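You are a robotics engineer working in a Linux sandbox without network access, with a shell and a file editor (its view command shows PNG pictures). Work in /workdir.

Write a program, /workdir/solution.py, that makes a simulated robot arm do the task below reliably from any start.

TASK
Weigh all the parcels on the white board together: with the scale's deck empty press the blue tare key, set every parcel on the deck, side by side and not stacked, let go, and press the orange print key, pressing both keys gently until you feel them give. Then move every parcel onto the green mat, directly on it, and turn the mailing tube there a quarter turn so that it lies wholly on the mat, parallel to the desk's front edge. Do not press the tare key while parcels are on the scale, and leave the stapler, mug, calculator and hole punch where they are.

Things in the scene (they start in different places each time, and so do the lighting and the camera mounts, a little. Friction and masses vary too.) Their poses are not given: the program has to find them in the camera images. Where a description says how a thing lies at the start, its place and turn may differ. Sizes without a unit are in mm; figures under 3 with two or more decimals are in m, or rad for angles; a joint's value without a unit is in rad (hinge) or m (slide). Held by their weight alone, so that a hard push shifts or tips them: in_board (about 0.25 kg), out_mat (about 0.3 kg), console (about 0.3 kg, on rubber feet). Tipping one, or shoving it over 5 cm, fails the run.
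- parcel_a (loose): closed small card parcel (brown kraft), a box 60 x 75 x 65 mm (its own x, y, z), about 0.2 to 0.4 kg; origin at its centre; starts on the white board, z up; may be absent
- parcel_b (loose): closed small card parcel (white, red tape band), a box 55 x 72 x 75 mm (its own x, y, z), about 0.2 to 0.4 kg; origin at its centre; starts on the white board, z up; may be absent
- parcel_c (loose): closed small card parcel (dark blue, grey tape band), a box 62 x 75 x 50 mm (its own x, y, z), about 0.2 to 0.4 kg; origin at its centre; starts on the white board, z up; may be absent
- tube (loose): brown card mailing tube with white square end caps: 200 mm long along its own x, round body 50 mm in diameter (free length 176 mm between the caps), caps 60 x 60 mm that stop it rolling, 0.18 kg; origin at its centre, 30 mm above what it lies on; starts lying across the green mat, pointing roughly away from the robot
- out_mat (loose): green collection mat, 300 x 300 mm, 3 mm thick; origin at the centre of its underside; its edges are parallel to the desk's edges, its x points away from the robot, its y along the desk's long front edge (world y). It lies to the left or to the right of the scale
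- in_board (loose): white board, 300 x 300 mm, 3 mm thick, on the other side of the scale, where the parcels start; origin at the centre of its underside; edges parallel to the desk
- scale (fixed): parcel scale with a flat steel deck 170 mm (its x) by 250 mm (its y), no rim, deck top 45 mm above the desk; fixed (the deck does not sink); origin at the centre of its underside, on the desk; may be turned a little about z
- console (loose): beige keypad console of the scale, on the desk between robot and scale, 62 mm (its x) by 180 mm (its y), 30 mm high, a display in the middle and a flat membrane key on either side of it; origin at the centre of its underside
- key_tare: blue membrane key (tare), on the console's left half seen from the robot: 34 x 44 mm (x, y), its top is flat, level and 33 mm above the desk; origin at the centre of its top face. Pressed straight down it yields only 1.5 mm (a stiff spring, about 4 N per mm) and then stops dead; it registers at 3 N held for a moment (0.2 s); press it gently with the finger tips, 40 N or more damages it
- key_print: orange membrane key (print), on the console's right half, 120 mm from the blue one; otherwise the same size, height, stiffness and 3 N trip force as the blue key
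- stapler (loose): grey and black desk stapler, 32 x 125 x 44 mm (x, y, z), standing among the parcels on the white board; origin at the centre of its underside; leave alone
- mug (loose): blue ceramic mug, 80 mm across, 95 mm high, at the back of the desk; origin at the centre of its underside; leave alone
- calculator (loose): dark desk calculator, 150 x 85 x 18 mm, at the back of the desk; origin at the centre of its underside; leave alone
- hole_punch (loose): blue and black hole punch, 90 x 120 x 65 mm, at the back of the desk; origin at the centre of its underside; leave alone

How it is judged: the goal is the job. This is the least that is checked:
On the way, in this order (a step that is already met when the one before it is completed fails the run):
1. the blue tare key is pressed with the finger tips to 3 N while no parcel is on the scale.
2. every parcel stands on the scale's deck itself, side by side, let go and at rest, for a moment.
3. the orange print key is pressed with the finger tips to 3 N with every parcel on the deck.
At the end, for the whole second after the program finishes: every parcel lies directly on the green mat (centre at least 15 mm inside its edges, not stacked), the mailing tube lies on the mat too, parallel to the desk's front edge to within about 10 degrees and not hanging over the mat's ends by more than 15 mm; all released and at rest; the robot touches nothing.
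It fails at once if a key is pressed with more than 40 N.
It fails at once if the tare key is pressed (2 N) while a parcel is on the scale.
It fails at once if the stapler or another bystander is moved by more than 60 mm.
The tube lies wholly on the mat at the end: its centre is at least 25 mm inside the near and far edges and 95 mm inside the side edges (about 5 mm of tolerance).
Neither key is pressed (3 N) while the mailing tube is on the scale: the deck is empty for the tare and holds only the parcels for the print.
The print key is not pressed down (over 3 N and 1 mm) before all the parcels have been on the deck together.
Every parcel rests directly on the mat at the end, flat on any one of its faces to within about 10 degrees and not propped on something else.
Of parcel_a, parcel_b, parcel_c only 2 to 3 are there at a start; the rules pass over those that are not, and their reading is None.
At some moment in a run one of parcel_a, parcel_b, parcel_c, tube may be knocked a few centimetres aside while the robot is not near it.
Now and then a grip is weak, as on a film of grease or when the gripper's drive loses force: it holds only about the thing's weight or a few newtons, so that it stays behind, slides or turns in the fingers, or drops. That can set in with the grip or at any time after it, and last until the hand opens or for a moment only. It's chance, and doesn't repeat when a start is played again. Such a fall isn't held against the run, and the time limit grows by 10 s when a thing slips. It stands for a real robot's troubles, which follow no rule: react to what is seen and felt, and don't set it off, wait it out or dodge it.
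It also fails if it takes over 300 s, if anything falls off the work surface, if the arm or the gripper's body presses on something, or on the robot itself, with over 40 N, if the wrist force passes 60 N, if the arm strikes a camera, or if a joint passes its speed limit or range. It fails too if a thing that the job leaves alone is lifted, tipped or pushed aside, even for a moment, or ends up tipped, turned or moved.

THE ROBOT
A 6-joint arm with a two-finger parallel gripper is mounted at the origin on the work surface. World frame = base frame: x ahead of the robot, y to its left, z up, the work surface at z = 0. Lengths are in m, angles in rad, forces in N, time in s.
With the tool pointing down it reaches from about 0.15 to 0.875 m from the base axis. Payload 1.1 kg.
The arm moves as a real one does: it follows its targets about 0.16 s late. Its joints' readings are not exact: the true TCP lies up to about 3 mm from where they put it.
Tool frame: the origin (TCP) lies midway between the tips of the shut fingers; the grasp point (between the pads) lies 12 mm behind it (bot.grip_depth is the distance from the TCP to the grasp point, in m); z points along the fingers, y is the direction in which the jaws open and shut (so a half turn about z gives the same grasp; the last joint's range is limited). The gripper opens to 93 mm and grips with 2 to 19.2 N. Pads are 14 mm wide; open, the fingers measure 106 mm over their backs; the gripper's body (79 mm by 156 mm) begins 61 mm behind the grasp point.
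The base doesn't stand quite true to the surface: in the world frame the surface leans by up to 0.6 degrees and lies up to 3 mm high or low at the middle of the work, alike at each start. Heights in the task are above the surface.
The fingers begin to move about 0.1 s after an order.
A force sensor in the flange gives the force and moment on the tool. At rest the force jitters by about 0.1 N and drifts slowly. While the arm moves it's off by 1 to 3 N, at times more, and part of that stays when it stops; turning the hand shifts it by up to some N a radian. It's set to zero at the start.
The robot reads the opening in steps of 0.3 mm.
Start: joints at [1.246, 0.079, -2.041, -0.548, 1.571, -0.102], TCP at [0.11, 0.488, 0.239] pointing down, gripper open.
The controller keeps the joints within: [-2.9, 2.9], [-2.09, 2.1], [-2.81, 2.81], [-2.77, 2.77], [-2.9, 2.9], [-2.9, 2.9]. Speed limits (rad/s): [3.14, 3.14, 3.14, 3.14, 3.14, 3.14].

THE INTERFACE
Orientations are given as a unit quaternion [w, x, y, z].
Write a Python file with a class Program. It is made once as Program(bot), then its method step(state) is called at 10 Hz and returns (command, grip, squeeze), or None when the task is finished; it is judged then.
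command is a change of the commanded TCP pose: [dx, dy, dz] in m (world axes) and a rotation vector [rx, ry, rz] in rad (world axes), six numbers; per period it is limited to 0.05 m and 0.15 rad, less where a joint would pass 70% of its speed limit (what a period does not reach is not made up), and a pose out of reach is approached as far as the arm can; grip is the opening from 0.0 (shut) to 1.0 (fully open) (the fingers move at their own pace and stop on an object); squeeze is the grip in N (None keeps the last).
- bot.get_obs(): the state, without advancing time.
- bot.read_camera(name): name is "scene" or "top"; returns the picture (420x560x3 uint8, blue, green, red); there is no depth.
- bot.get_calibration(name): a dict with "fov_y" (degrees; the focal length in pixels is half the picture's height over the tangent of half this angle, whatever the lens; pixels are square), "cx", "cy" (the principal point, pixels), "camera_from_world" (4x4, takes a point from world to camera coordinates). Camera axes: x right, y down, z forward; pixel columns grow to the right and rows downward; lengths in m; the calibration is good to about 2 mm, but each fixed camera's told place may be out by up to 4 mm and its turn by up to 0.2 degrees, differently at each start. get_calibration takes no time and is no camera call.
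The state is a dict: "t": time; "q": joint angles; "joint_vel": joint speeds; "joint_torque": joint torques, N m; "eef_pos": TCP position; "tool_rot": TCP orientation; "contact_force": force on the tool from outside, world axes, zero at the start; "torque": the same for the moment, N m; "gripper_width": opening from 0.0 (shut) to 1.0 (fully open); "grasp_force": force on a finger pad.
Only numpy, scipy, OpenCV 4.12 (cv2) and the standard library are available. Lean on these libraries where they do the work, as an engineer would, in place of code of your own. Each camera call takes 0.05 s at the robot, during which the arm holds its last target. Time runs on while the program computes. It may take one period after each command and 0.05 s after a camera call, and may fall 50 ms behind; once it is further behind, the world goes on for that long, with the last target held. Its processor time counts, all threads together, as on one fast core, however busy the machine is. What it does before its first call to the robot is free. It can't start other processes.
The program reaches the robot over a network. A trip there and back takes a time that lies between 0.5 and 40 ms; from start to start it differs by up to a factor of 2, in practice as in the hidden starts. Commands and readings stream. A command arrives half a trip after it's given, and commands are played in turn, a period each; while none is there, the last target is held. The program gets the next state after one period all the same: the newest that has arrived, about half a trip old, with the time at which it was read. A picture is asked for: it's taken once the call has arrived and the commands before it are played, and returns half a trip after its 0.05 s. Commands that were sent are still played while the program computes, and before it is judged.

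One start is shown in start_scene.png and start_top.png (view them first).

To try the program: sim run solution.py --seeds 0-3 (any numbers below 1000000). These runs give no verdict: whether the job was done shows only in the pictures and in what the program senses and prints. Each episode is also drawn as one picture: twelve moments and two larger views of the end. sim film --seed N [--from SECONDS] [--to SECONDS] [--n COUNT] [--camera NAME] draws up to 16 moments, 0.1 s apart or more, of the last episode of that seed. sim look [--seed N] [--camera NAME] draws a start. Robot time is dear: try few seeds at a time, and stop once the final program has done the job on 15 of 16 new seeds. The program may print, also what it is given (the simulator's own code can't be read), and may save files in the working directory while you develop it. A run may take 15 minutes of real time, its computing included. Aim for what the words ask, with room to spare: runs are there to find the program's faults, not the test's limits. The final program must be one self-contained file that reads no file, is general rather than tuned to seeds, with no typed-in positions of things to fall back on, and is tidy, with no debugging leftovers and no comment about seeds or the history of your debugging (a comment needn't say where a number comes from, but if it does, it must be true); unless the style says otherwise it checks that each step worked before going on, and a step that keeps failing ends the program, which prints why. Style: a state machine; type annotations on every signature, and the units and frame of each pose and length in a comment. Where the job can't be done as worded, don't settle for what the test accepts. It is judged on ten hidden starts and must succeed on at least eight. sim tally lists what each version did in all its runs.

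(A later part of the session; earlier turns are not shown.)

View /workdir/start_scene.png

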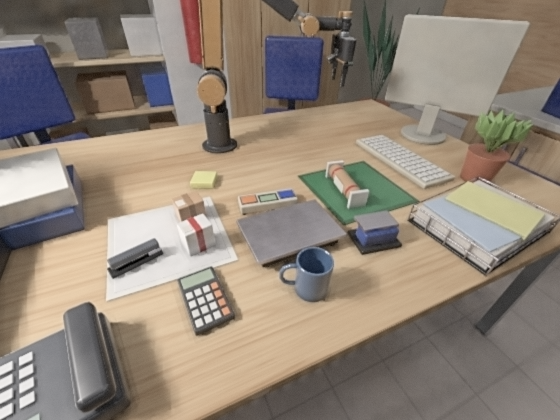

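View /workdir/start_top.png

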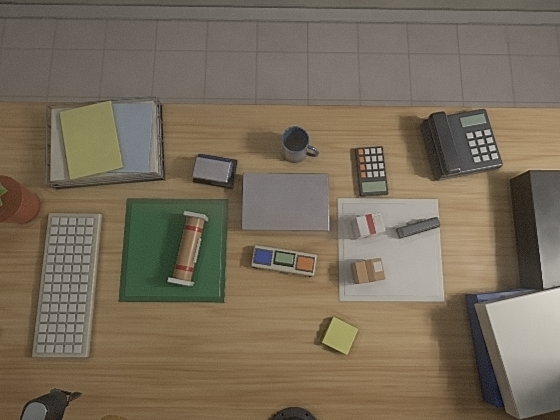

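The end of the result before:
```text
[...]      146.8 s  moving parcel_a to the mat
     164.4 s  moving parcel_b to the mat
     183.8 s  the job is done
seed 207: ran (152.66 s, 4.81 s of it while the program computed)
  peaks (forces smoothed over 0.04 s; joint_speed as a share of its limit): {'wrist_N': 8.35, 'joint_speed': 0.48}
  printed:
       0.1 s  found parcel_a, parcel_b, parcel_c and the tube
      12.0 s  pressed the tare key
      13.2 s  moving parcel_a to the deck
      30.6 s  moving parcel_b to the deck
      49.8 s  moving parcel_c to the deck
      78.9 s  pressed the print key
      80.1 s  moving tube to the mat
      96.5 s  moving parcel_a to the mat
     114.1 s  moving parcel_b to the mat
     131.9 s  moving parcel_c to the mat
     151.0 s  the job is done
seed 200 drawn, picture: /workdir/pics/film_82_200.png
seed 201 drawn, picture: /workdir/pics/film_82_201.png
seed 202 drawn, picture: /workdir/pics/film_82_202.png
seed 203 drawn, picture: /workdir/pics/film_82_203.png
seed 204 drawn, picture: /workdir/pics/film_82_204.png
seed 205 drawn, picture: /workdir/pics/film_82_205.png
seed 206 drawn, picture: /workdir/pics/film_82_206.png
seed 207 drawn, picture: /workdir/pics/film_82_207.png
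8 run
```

```bash
cd /workdir; cat > ends.py <<'E'
import cv2,numpy as np,sys,glob
o=[]
for s in sys.argv[1:]:
    im=cv2.imread(glob.glob(f'pics/film_*_{s}.png')[-1]);t=im[675:,:600][110:350,80:520].copy();cv2.putText(t,s,(4,230),0,.7,(0,0,255),2)
    o.append(np.hstack([cv2.resize(im[45:200,20:260],(372,240)),t]))
cv2.imwrite('a.png',np.vstack([np.hstack(o[i:i+2]) for i in range(0,len(o),2)]))
E
python3 ends.py 200 201 202 203 204 205 206 207; sim film --seed 206 --from 62 --to 100 --n 16 --camera top
```

View /workdir/a.png

```text
picture: /workdir/pics/part_2_206.png
```

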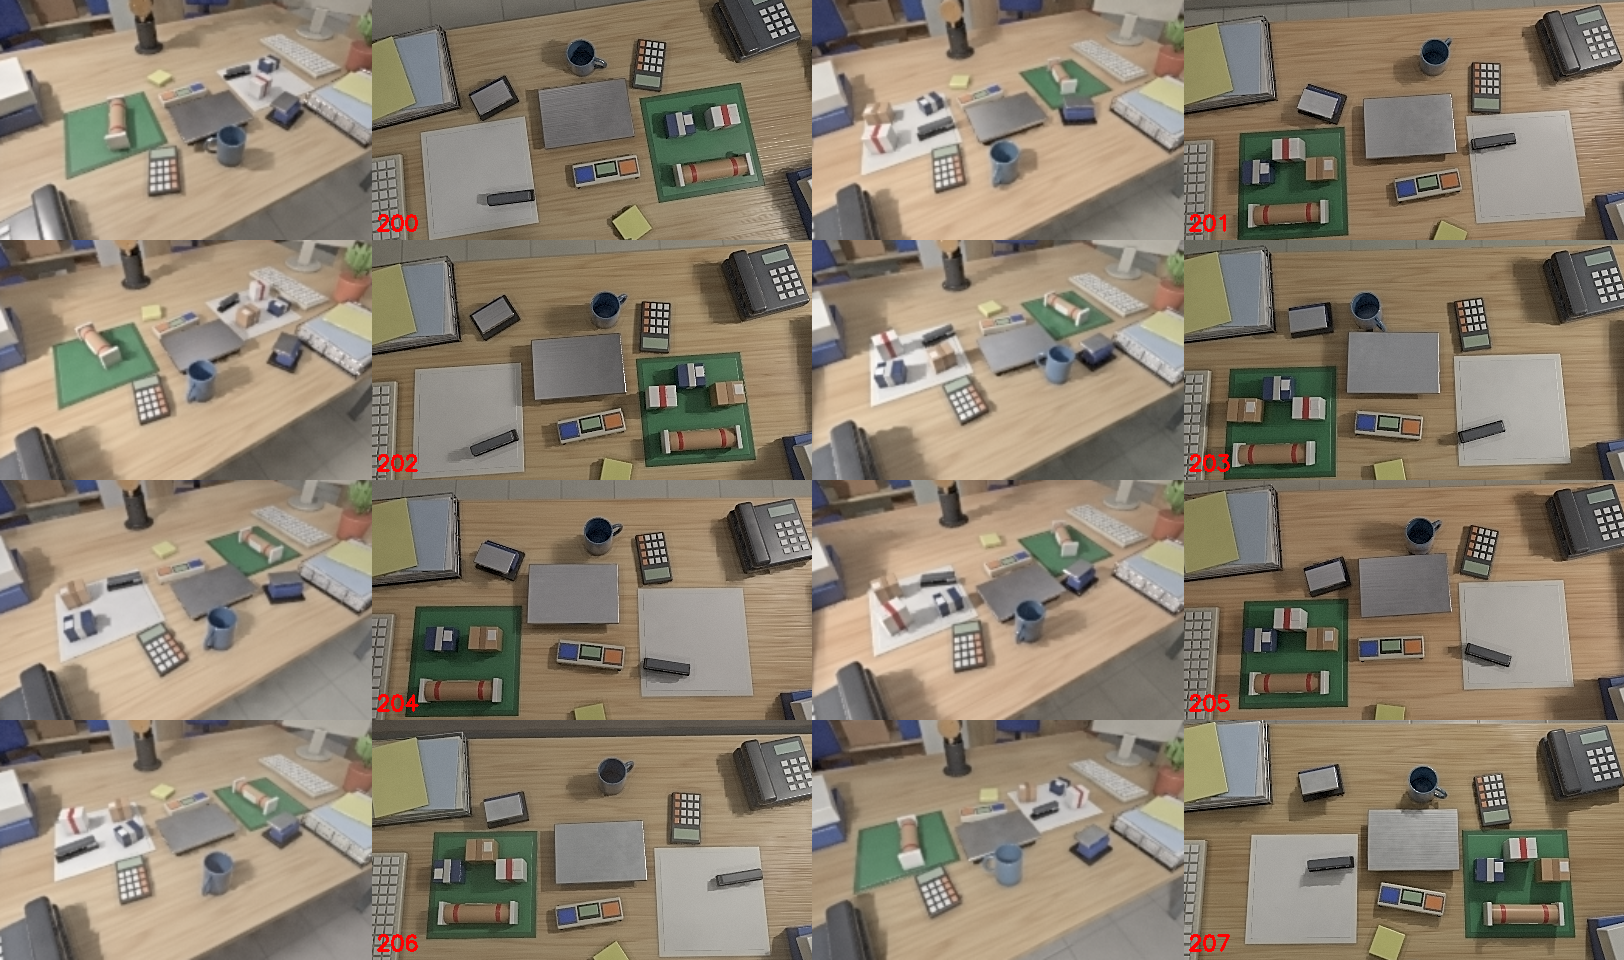

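View /workdir/pics/part_2_206.png

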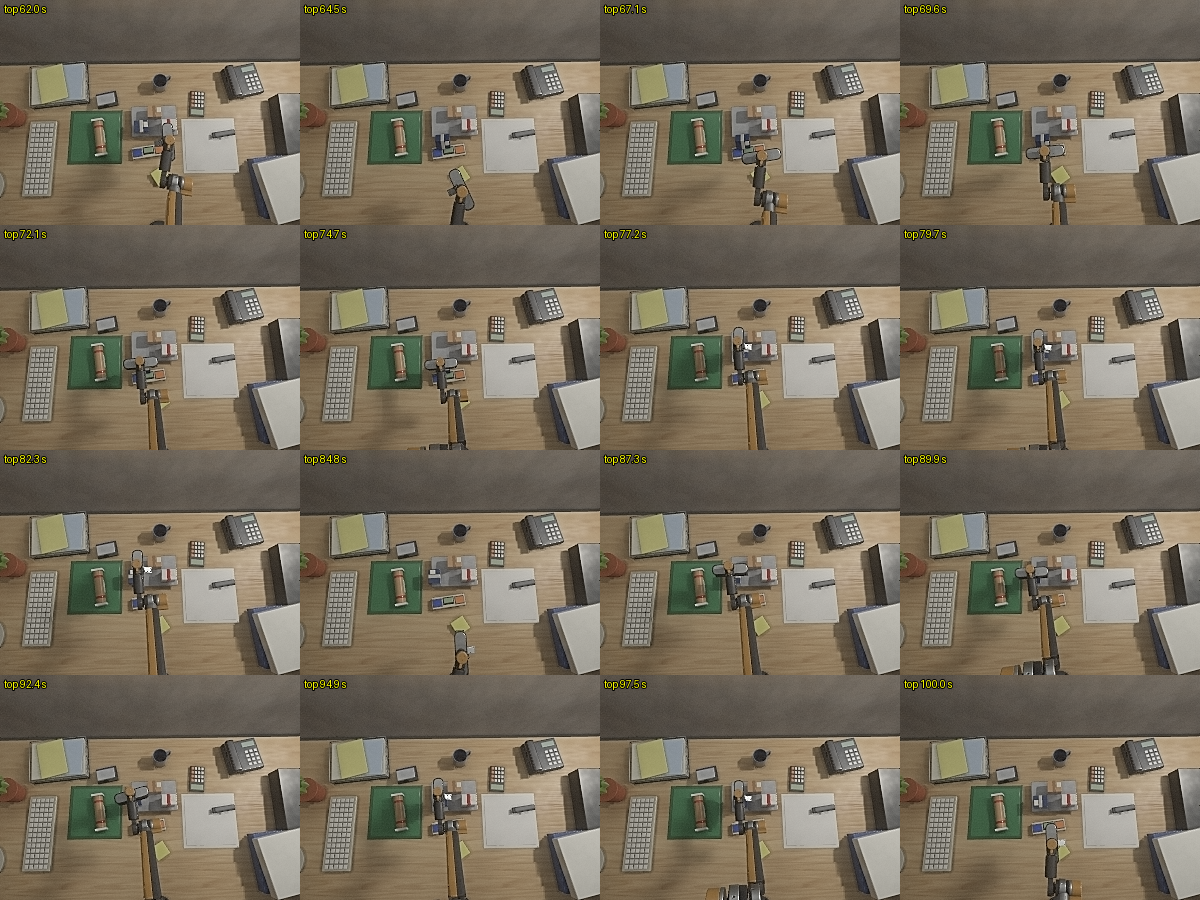

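```bash
cd /workdir; sim film --seed 206 --from 63.2 --to 64.7 --n 16 --camera top; sim film --seed 206 --from 64.5 --to 64.6 --n 1 --camera top;  python3 - <<'E'
import cv2,numpy as np
im=cv2.imread('pics/part_3_206.png');print(im.shape,cv2.imread('pics/part_4_206.png').shape)
t=[cv2.resize(im[r*225+95:r*225+170,c*300+115:c*300+190],None,fx=4,fy=4,interpolation=cv2.INTER_CUBIC) for r in range(4) for c in range(4)]
cv2.imwrite('a.png',np.vstack([np.hstack(t[i:i+4]) for i in range(0,16,4)]))
E
```

View /workdir/a.png

```text
picture: /workdir/pics/part_3_206.png
picture: /workdir/pics/part_4_206.png
(900, 1200, 3) (450, 1200, 3)
```

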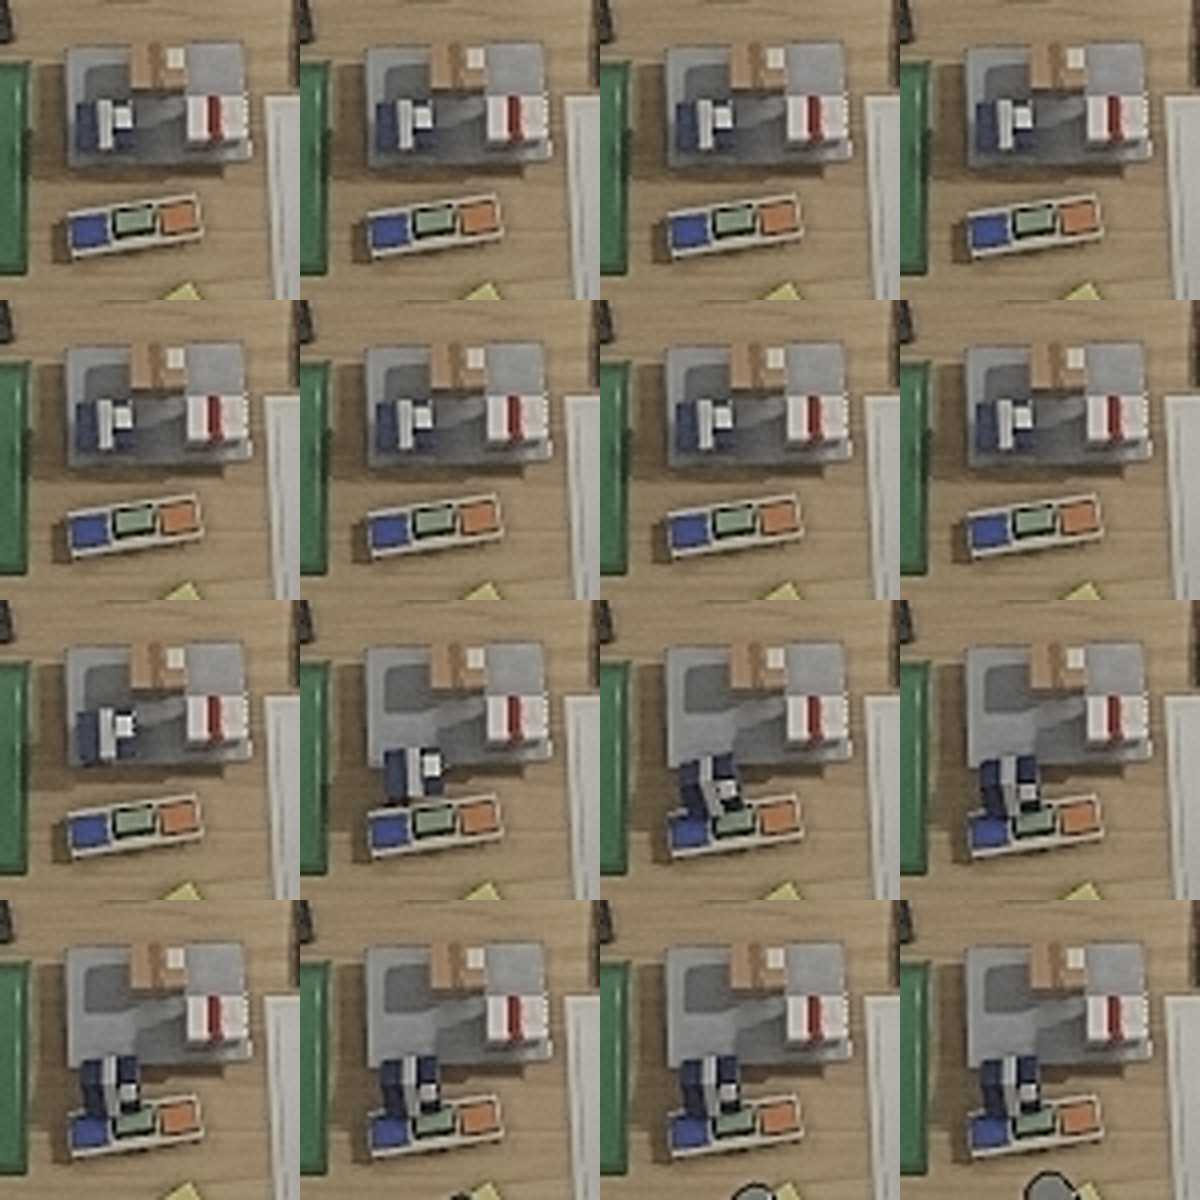

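```bash
cd /workdir; sim run solution.py --seeds 208-215 | grep -v drawn; python3 ends.py 208 209 210 211 212 213 214 215
```

View /workdir/a.png

```text
seed 208: ran (151.74 s, 5.17 s of it while the program computed)
  peaks (forces smoothed over 0.04 s; joint_speed as a share of its limit): {'wrist_N': 7.82, 'joint_speed': 0.47}
  printed:
       0.1 s  found parcel_c, parcel_a, parcel_b and the tube
      11.8 s  pressed the tare key
      13.0 s  moving parcel_c to the deck
      29.3 s  moving parcel_a to the deck
      46.5 s  moving parcel_b to the deck
      77.6 s  pressed the print key
      78.9 s  moving tube to the mat
      95.4 s  moving parcel_c to the mat
     112.5 s  moving parcel_a to the mat
     130.9 s  moving parcel_b to the mat
     150.1 s  the job is done
seed 209: ran (161.09 s, 5.24 s of it while the program computed)
  peaks (forces smoothed over 0.04 s; joint_speed as a share of its limit): {'wrist_N': 10.79, 'joint_speed': 0.47}
  printed:
       0.1 s  found parcel_a, parcel_b, parcel_c and the tube
      11.7 s  pressed the tare key
      13.0 s  moving parcel_a to the deck
      20.6 s  CARRY: it slipped out of the fingers
      23.3 s  moving parcel_a to the deck
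      40.4 s  moving parcel_b to the deck
      58.6 s  moving parcel_c to the deck
      88.2 s  pressed the print key
      89.5 s  moving tube to the mat
     105.6 s  moving parcel_a to the mat
     123.4 s  moving parcel_b to the mat
     140.9 s  moving parcel_c to the mat
     159.4 s  the job is done
seed 210: ran (166.3 s, 6.33 s of it while the program computed)
  peaks (forces smoothed over 0.04 s; joint_speed as a share of its limit): {'wrist_N': 8.98, 'joint_speed': 0.47}
  printed:
       0.1 s  found parcel_b, parcel_c, parcel_a and the tube
      11.7 s  pressed the tare key
      12.9 s  moving parcel_b to the deck
      29.5 s  moving parcel_c to the deck
      46.4 s  moving parcel_b to the deck
      63.8 s  moving parcel_a to the deck
      93.0 s  pressed the print key
      94.2 s  moving tube to the mat
     110.4 s  moving parcel_b to the mat
     127.7 s  moving parcel_c to the mat
     145.5 s  moving parcel_a to the mat
     164.7 s  the job is done
seed 211: ran (116.37 s, 4.29 s of it while the program computed)
  peaks (forces smoothed over 0.04 s; joint_speed as a share of its limit): {'wrist_N': 9.23, 'joint_speed': 0.53}
  printed:
       0.1 s  found parcel_b, parcel_c and the tube
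      11.5 s  pressed the tare key
      12.7 s  moving parcel_b to the deck
      29.8 s  moving parcel_c to the deck
      59.3 s  pressed the print key
      60.5 s  moving tube to the mat
      76.6 s  moving parcel_b to the mat
      94.6 s  moving parcel_c to the mat
     114.7 s  the job is done
seed 212: ran (170.91 s, 5.76 s of it while the program computed)
  peaks (forces smoothed over 0.04 s; joint_speed as a share of its limit): {'wrist_N': 7.55, 'joint_speed': 0.46}
  printed:
       0.1 s  found parcel_b, parcel_a, parcel_c and the tube
      11.6 s  pressed the tare key
      13.0 s  moving parcel_b to the deck
      29.7 s  moving parcel_a to the deck
      47.0 s  moving parcel_c to the deck
      75.2 s  pressed the print key
      76.5 s  moving tube to the mat
      92.6 s  moving parcel_b to the mat
      99.5 s  PICK: the grip is weak
     103.2 s  moving parcel_b to the mat
     110.8 s  CARRY: it slipped out of the fingers
     113.5 s  moving parcel_b to the mat
     131.3 s  moving parcel_a to the mat
     149.2 s  moving parcel_c to the mat
     169.3 s  the job is done
seed 213: ran (156.1 s, 5.34 s of it while the program computed)
  peaks (forces smoothed over 0.04 s; joint_speed as a share of its limit): {'wrist_N': 9.42, 'joint_speed': 0.47}
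  printed:
       0.1 s  found parcel_b, parcel_c, parcel_a and the tube
      11.9 s  pressed the tare key
      13.2 s  moving parcel_b to the deck
      30.8 s  moving parcel_c to the deck
      50.5 s  moving parcel_a to the deck
      80.5 s  pressed the print key
      81.7 s  moving tube to the mat
      98.0 s  moving parcel_b to the mat
     115.9 s  moving parcel_c to the mat
     134.5 s  moving parcel_a to the mat
     154.4 s  the job is done
seed 214: ran (112.72 s, 3.12 s of it while the program computed)
  peaks (forces smoothed over 0.04 s; joint_speed as a share of its limit): {'wrist_N': 8.8, 'joint_speed': 0.49}
  printed:
       0.1 s  found parcel_a, parcel_c and the tube
      11.5 s  pressed the tare key
      12.8 s  moving parcel_a to the deck
      29.5 s  moving parcel_c to the deck
      58.3 s  pressed the print key
      59.5 s  moving tube to the mat
      75.5 s  moving parcel_a to the mat
      92.6 s  moving parcel_c to the mat
     111.2 s  the job is done
seed 215: ran (114.19 s, 3.67 s of it while the program computed)
  peaks (forces smoothed over 0.04 s; joint_speed as a share of its limit): {'wrist_N': 9.31, 'joint_speed': 0.49}
  printed:
       0.1 s  found parcel_c, parcel_a and the tube
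      11.8 s  pressed the tare key
      13.0 s  moving parcel_c to the deck
      29.4 s  moving parcel_a to the deck
      57.1 s  pressed the print key
      58.5 s  moving tube to the mat
      74.9 s  moving parcel_c to the mat
      93.0 s  moving parcel_a to the mat
     112.6 s  the job is done
8 run
```

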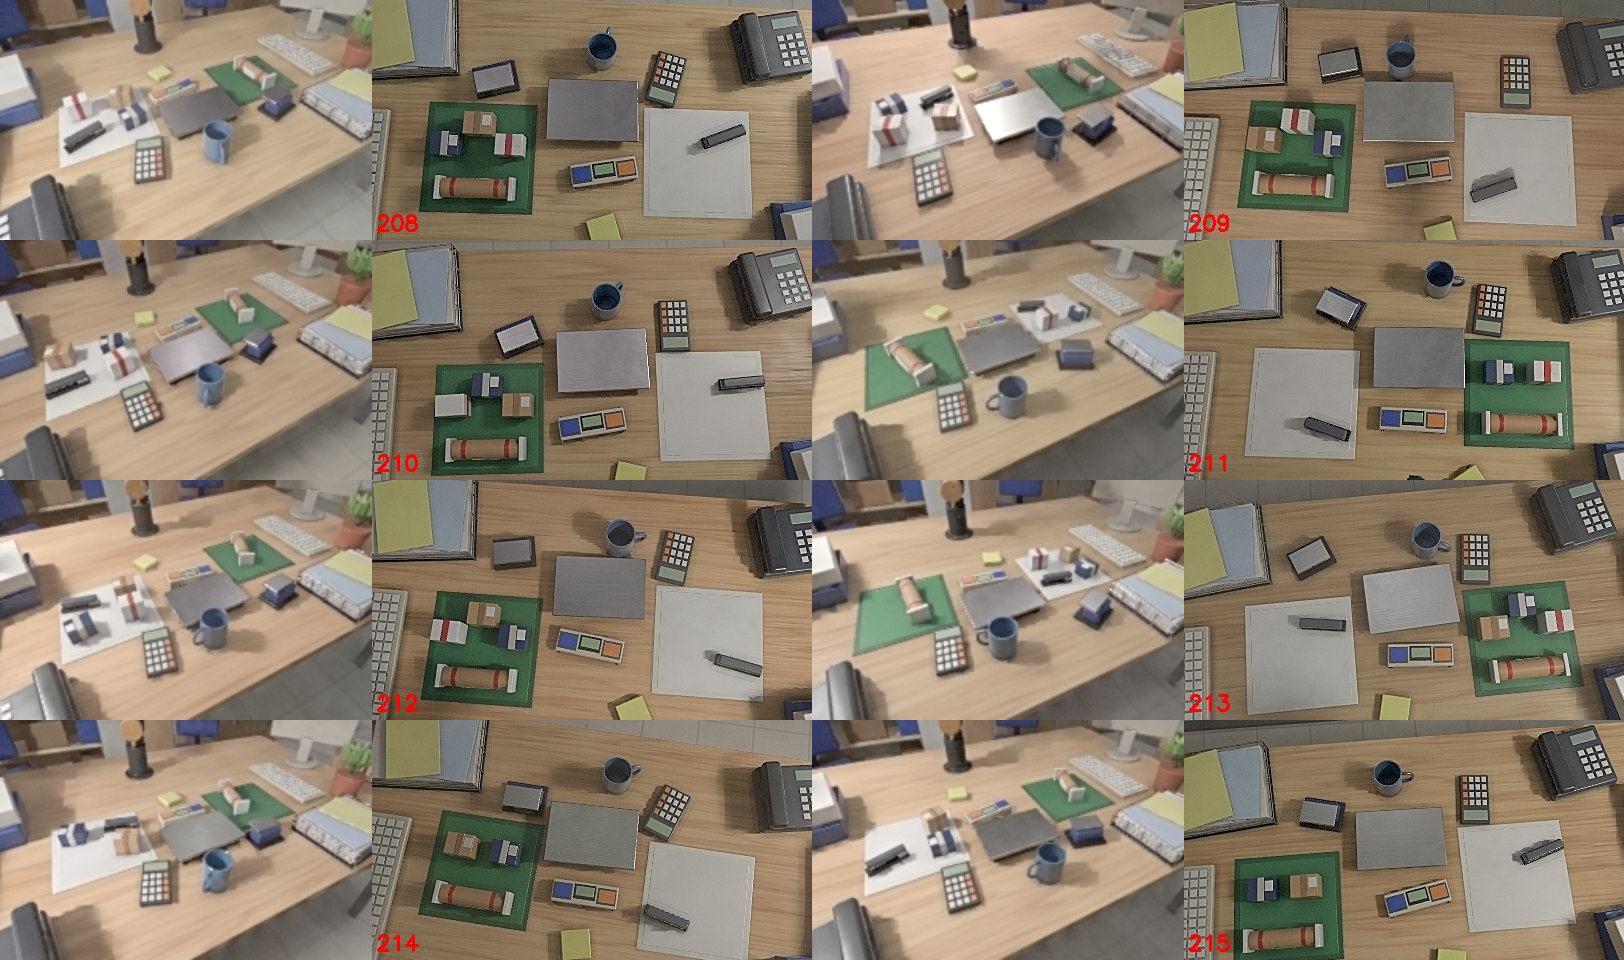

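```bash
cd /workdir; sim film --seed 210 --from 27 --to 64 --n 16 --camera top; sim tally; python3 - <<'E'
import ast,re,glob,cv2,numpy as np
s=open('solution.py').read();t=ast.parse(s)
for f in ast.walk(t):
    if isinstance(f,ast.FunctionDef) and (f.returns is None or any(a.annotation is None and a.arg!='self' for a in f.args.args)): print('unannotated',f.name)
names=[a.asname or a.name for n in t.body if isinstance(n,(ast.Import,ast.ImportFrom)) for a in n.names]+[f.name for f in ast.walk(t) if isinstance(f,ast.FunctionDef)]+re.findall(r'^([A-Z_]+)\b',s,re.M)
print('used once:',[n for n in set(names) if len(n)>1 and len(re.findall(r'\b'+n+r'\b',s))<2])
print(len(s.splitlines()),'lines;',re.findall(r'dbg|seed|open\(|pickle|TODO',s))
o=[]
for k in range(200,216):
    im=cv2.imread(glob.glob(f'pics/film_*_{k}.png')[-1]);a=im[:225,:300];b=im[450:675,900:]
    d=cv2.absdiff(cv2.GaussianBlur(a,(0,0),.7),cv2.GaussianBlur(b,(0,0),.7)).max(2)
    v=(a*.6).astype(np.uint8);v[d>28]=(0,0,255);v=cv2.resize(v[60:190,30:250],None,fx=1.8,fy=1.8);cv2.putText(v,str(k),(4,20),0,.6,(0,255,255),2);o.append(v)
cv2.imwrite('a.png',np.vstack([np.hstack(o[i:i+4]) for i in range(0,16,4)]))
E
ls -t pics | head -2
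```

View /workdir/a.png

```text
picture: /workdir/pics/part_5_210.png
version 1, cap.py: 56 runs, on seeds 0-15,100-139; peak wrist force 0 N, highest fall 0 mm, largest shift of a thing to be left alone 0 mm
version 2, e1.py: 1 runs, on seeds 3; peak wrist force 15 N, highest fall 0 mm, largest shift of a thing to be left alone 0 mm
version 3, run.py: 2 runs, on seeds 0,3; peak wrist force 9 N, highest fall 0 mm, largest shift of a thing to be left alone 0 mm
version 4, run.py: 1 runs, on seeds 0; peak wrist force 6 N, highest fall 0 mm, largest shift of a thing to be left alone 0 mm
version 5, run.py: 4 runs, on seeds 0-2,4; peak wrist force 9 N, highest fall 9 mm, largest shift of a thing to be left alone 0 mm
version 6, run.py: 4 runs, on seeds 5-8; peak wrist force 26 N, highest fall 29 mm, largest shift of a thing to be left alone 0 mm
version 7, run.py: 4 runs, on seeds 9-12; peak wrist force 9 N, highest fall 16 mm, largest shift of a thing to be left alone 16 mm
version 8, run.py: 2 runs, on seeds 11,13; peak wrist force 11 N, highest fall 13 mm, largest shift of a thing to be left alone 12 mm
version 9, solution.py as it stands: 16 runs, on seeds 200-215; peak wrist force 11 N, highest fall 13 mm, largest shift of a thing to be left alone 0 mm
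used once: ['annotations']
1230 lines; []
part_5_210.png
film_90_215.png
```

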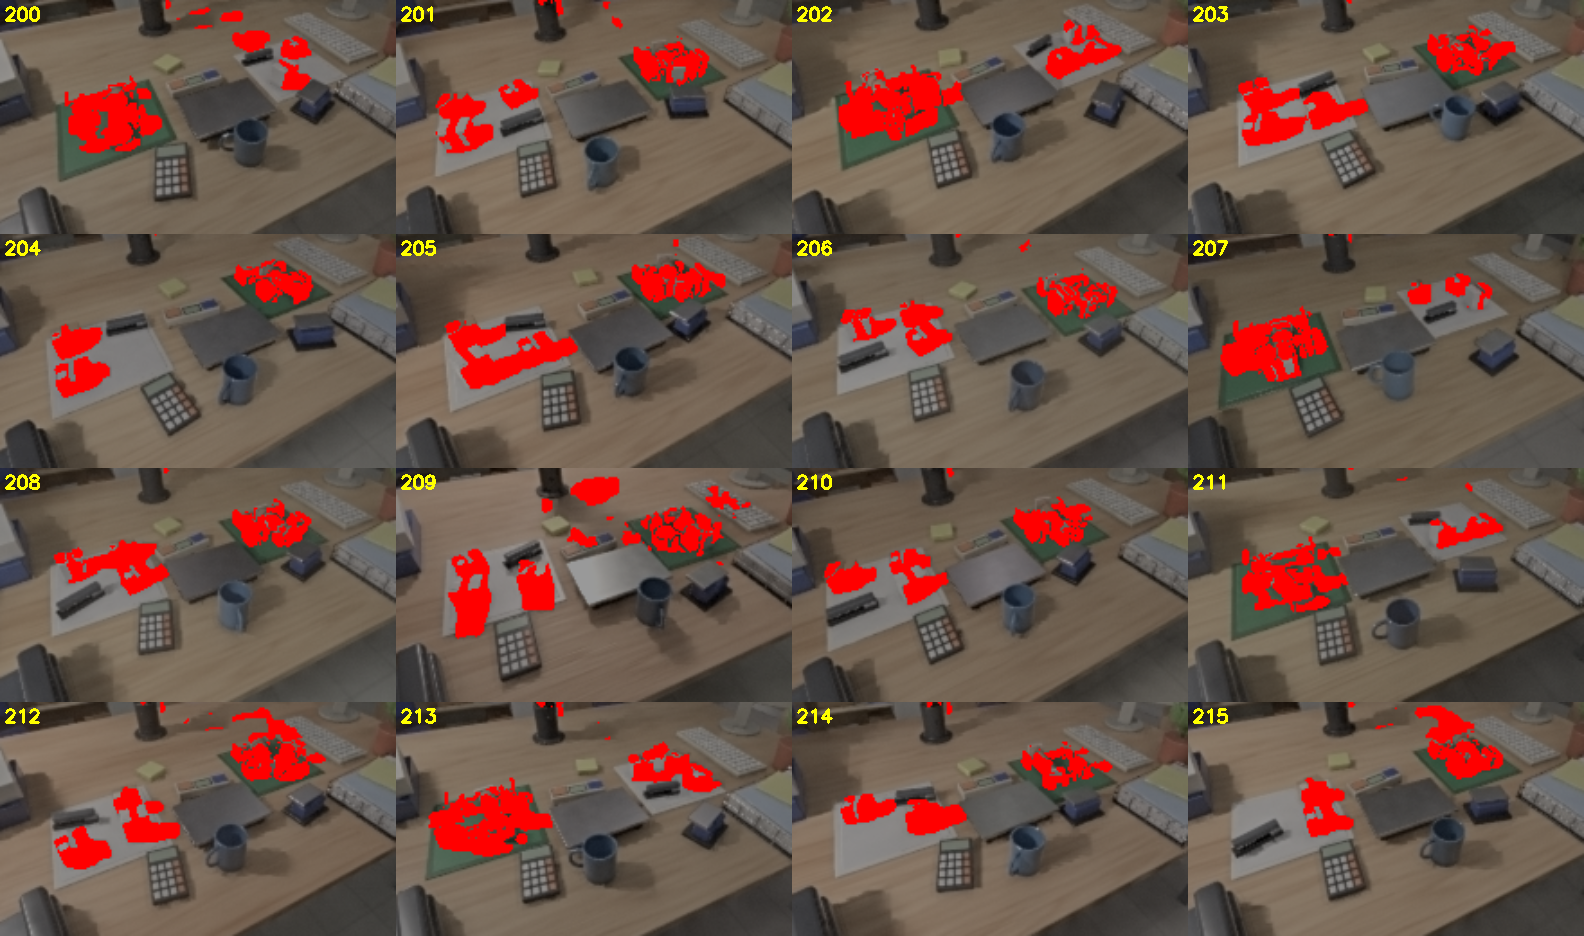

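View /workdir/pics/part_5_210.png

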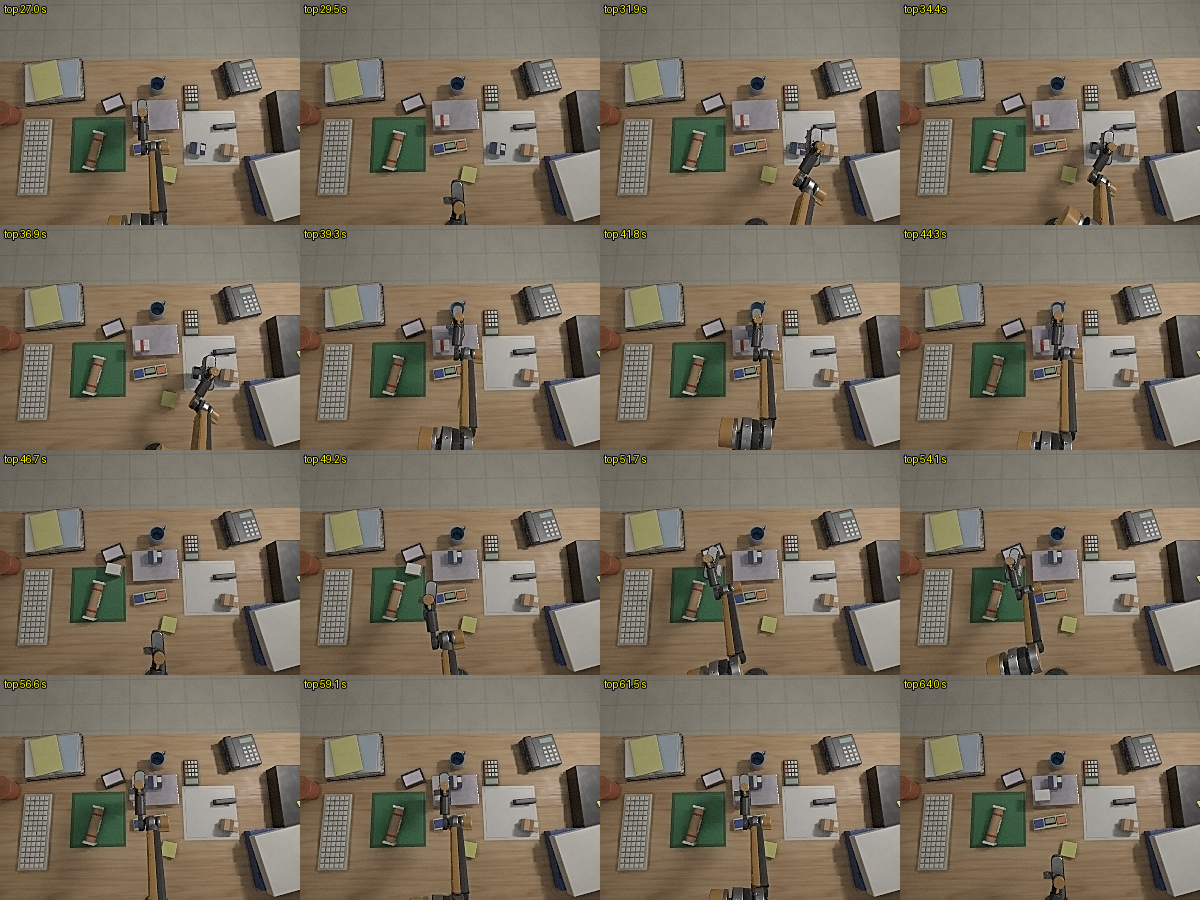

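```bash
cd /workdir; sim film --seed 210 --from 44 --to 47 --n 16 --camera top; grep -E '^(def|class) ' solution.py | sed 's/[(:].*//' | sort | uniq -d; grep -c . solution.py
```

View /workdir/pics/part_6_210.png

```text
picture: /workdir/pics/part_6_210.png
1044
```

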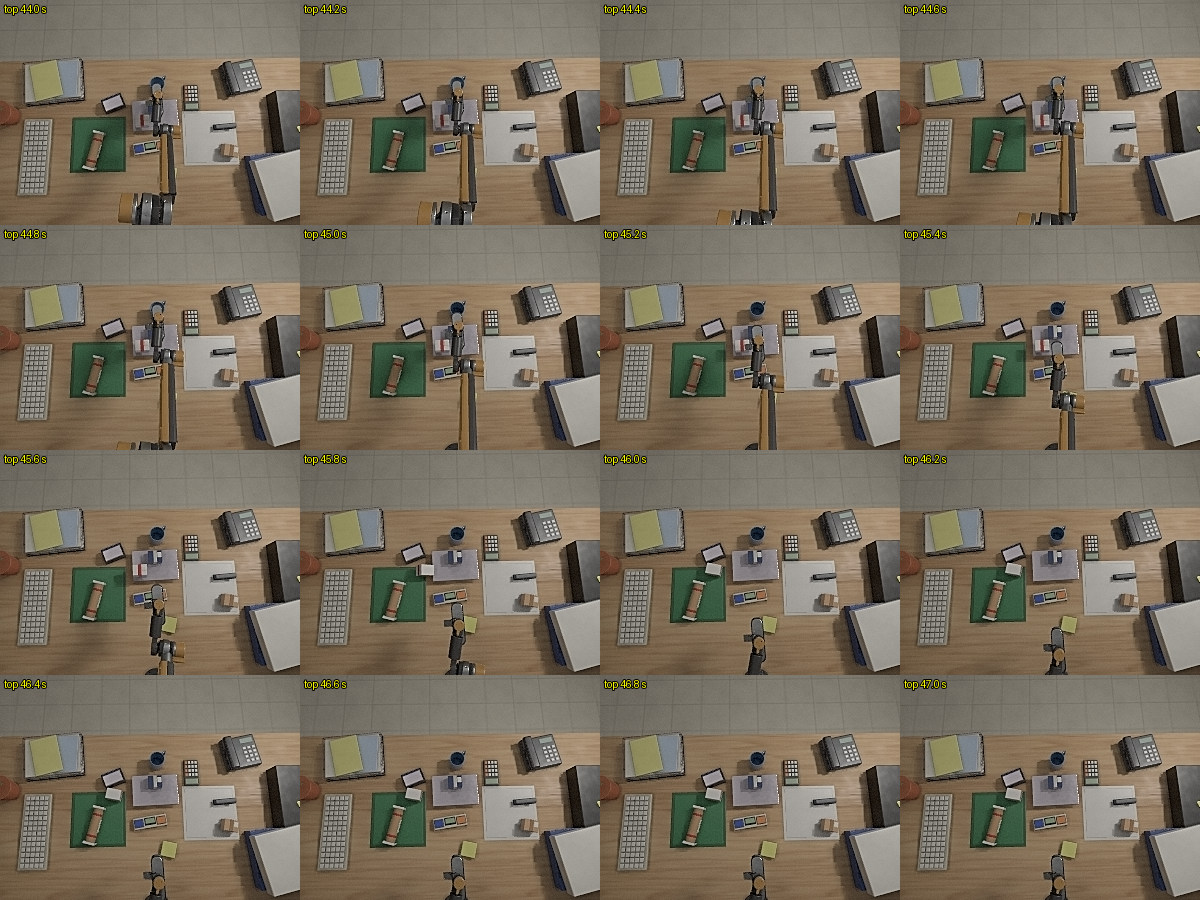

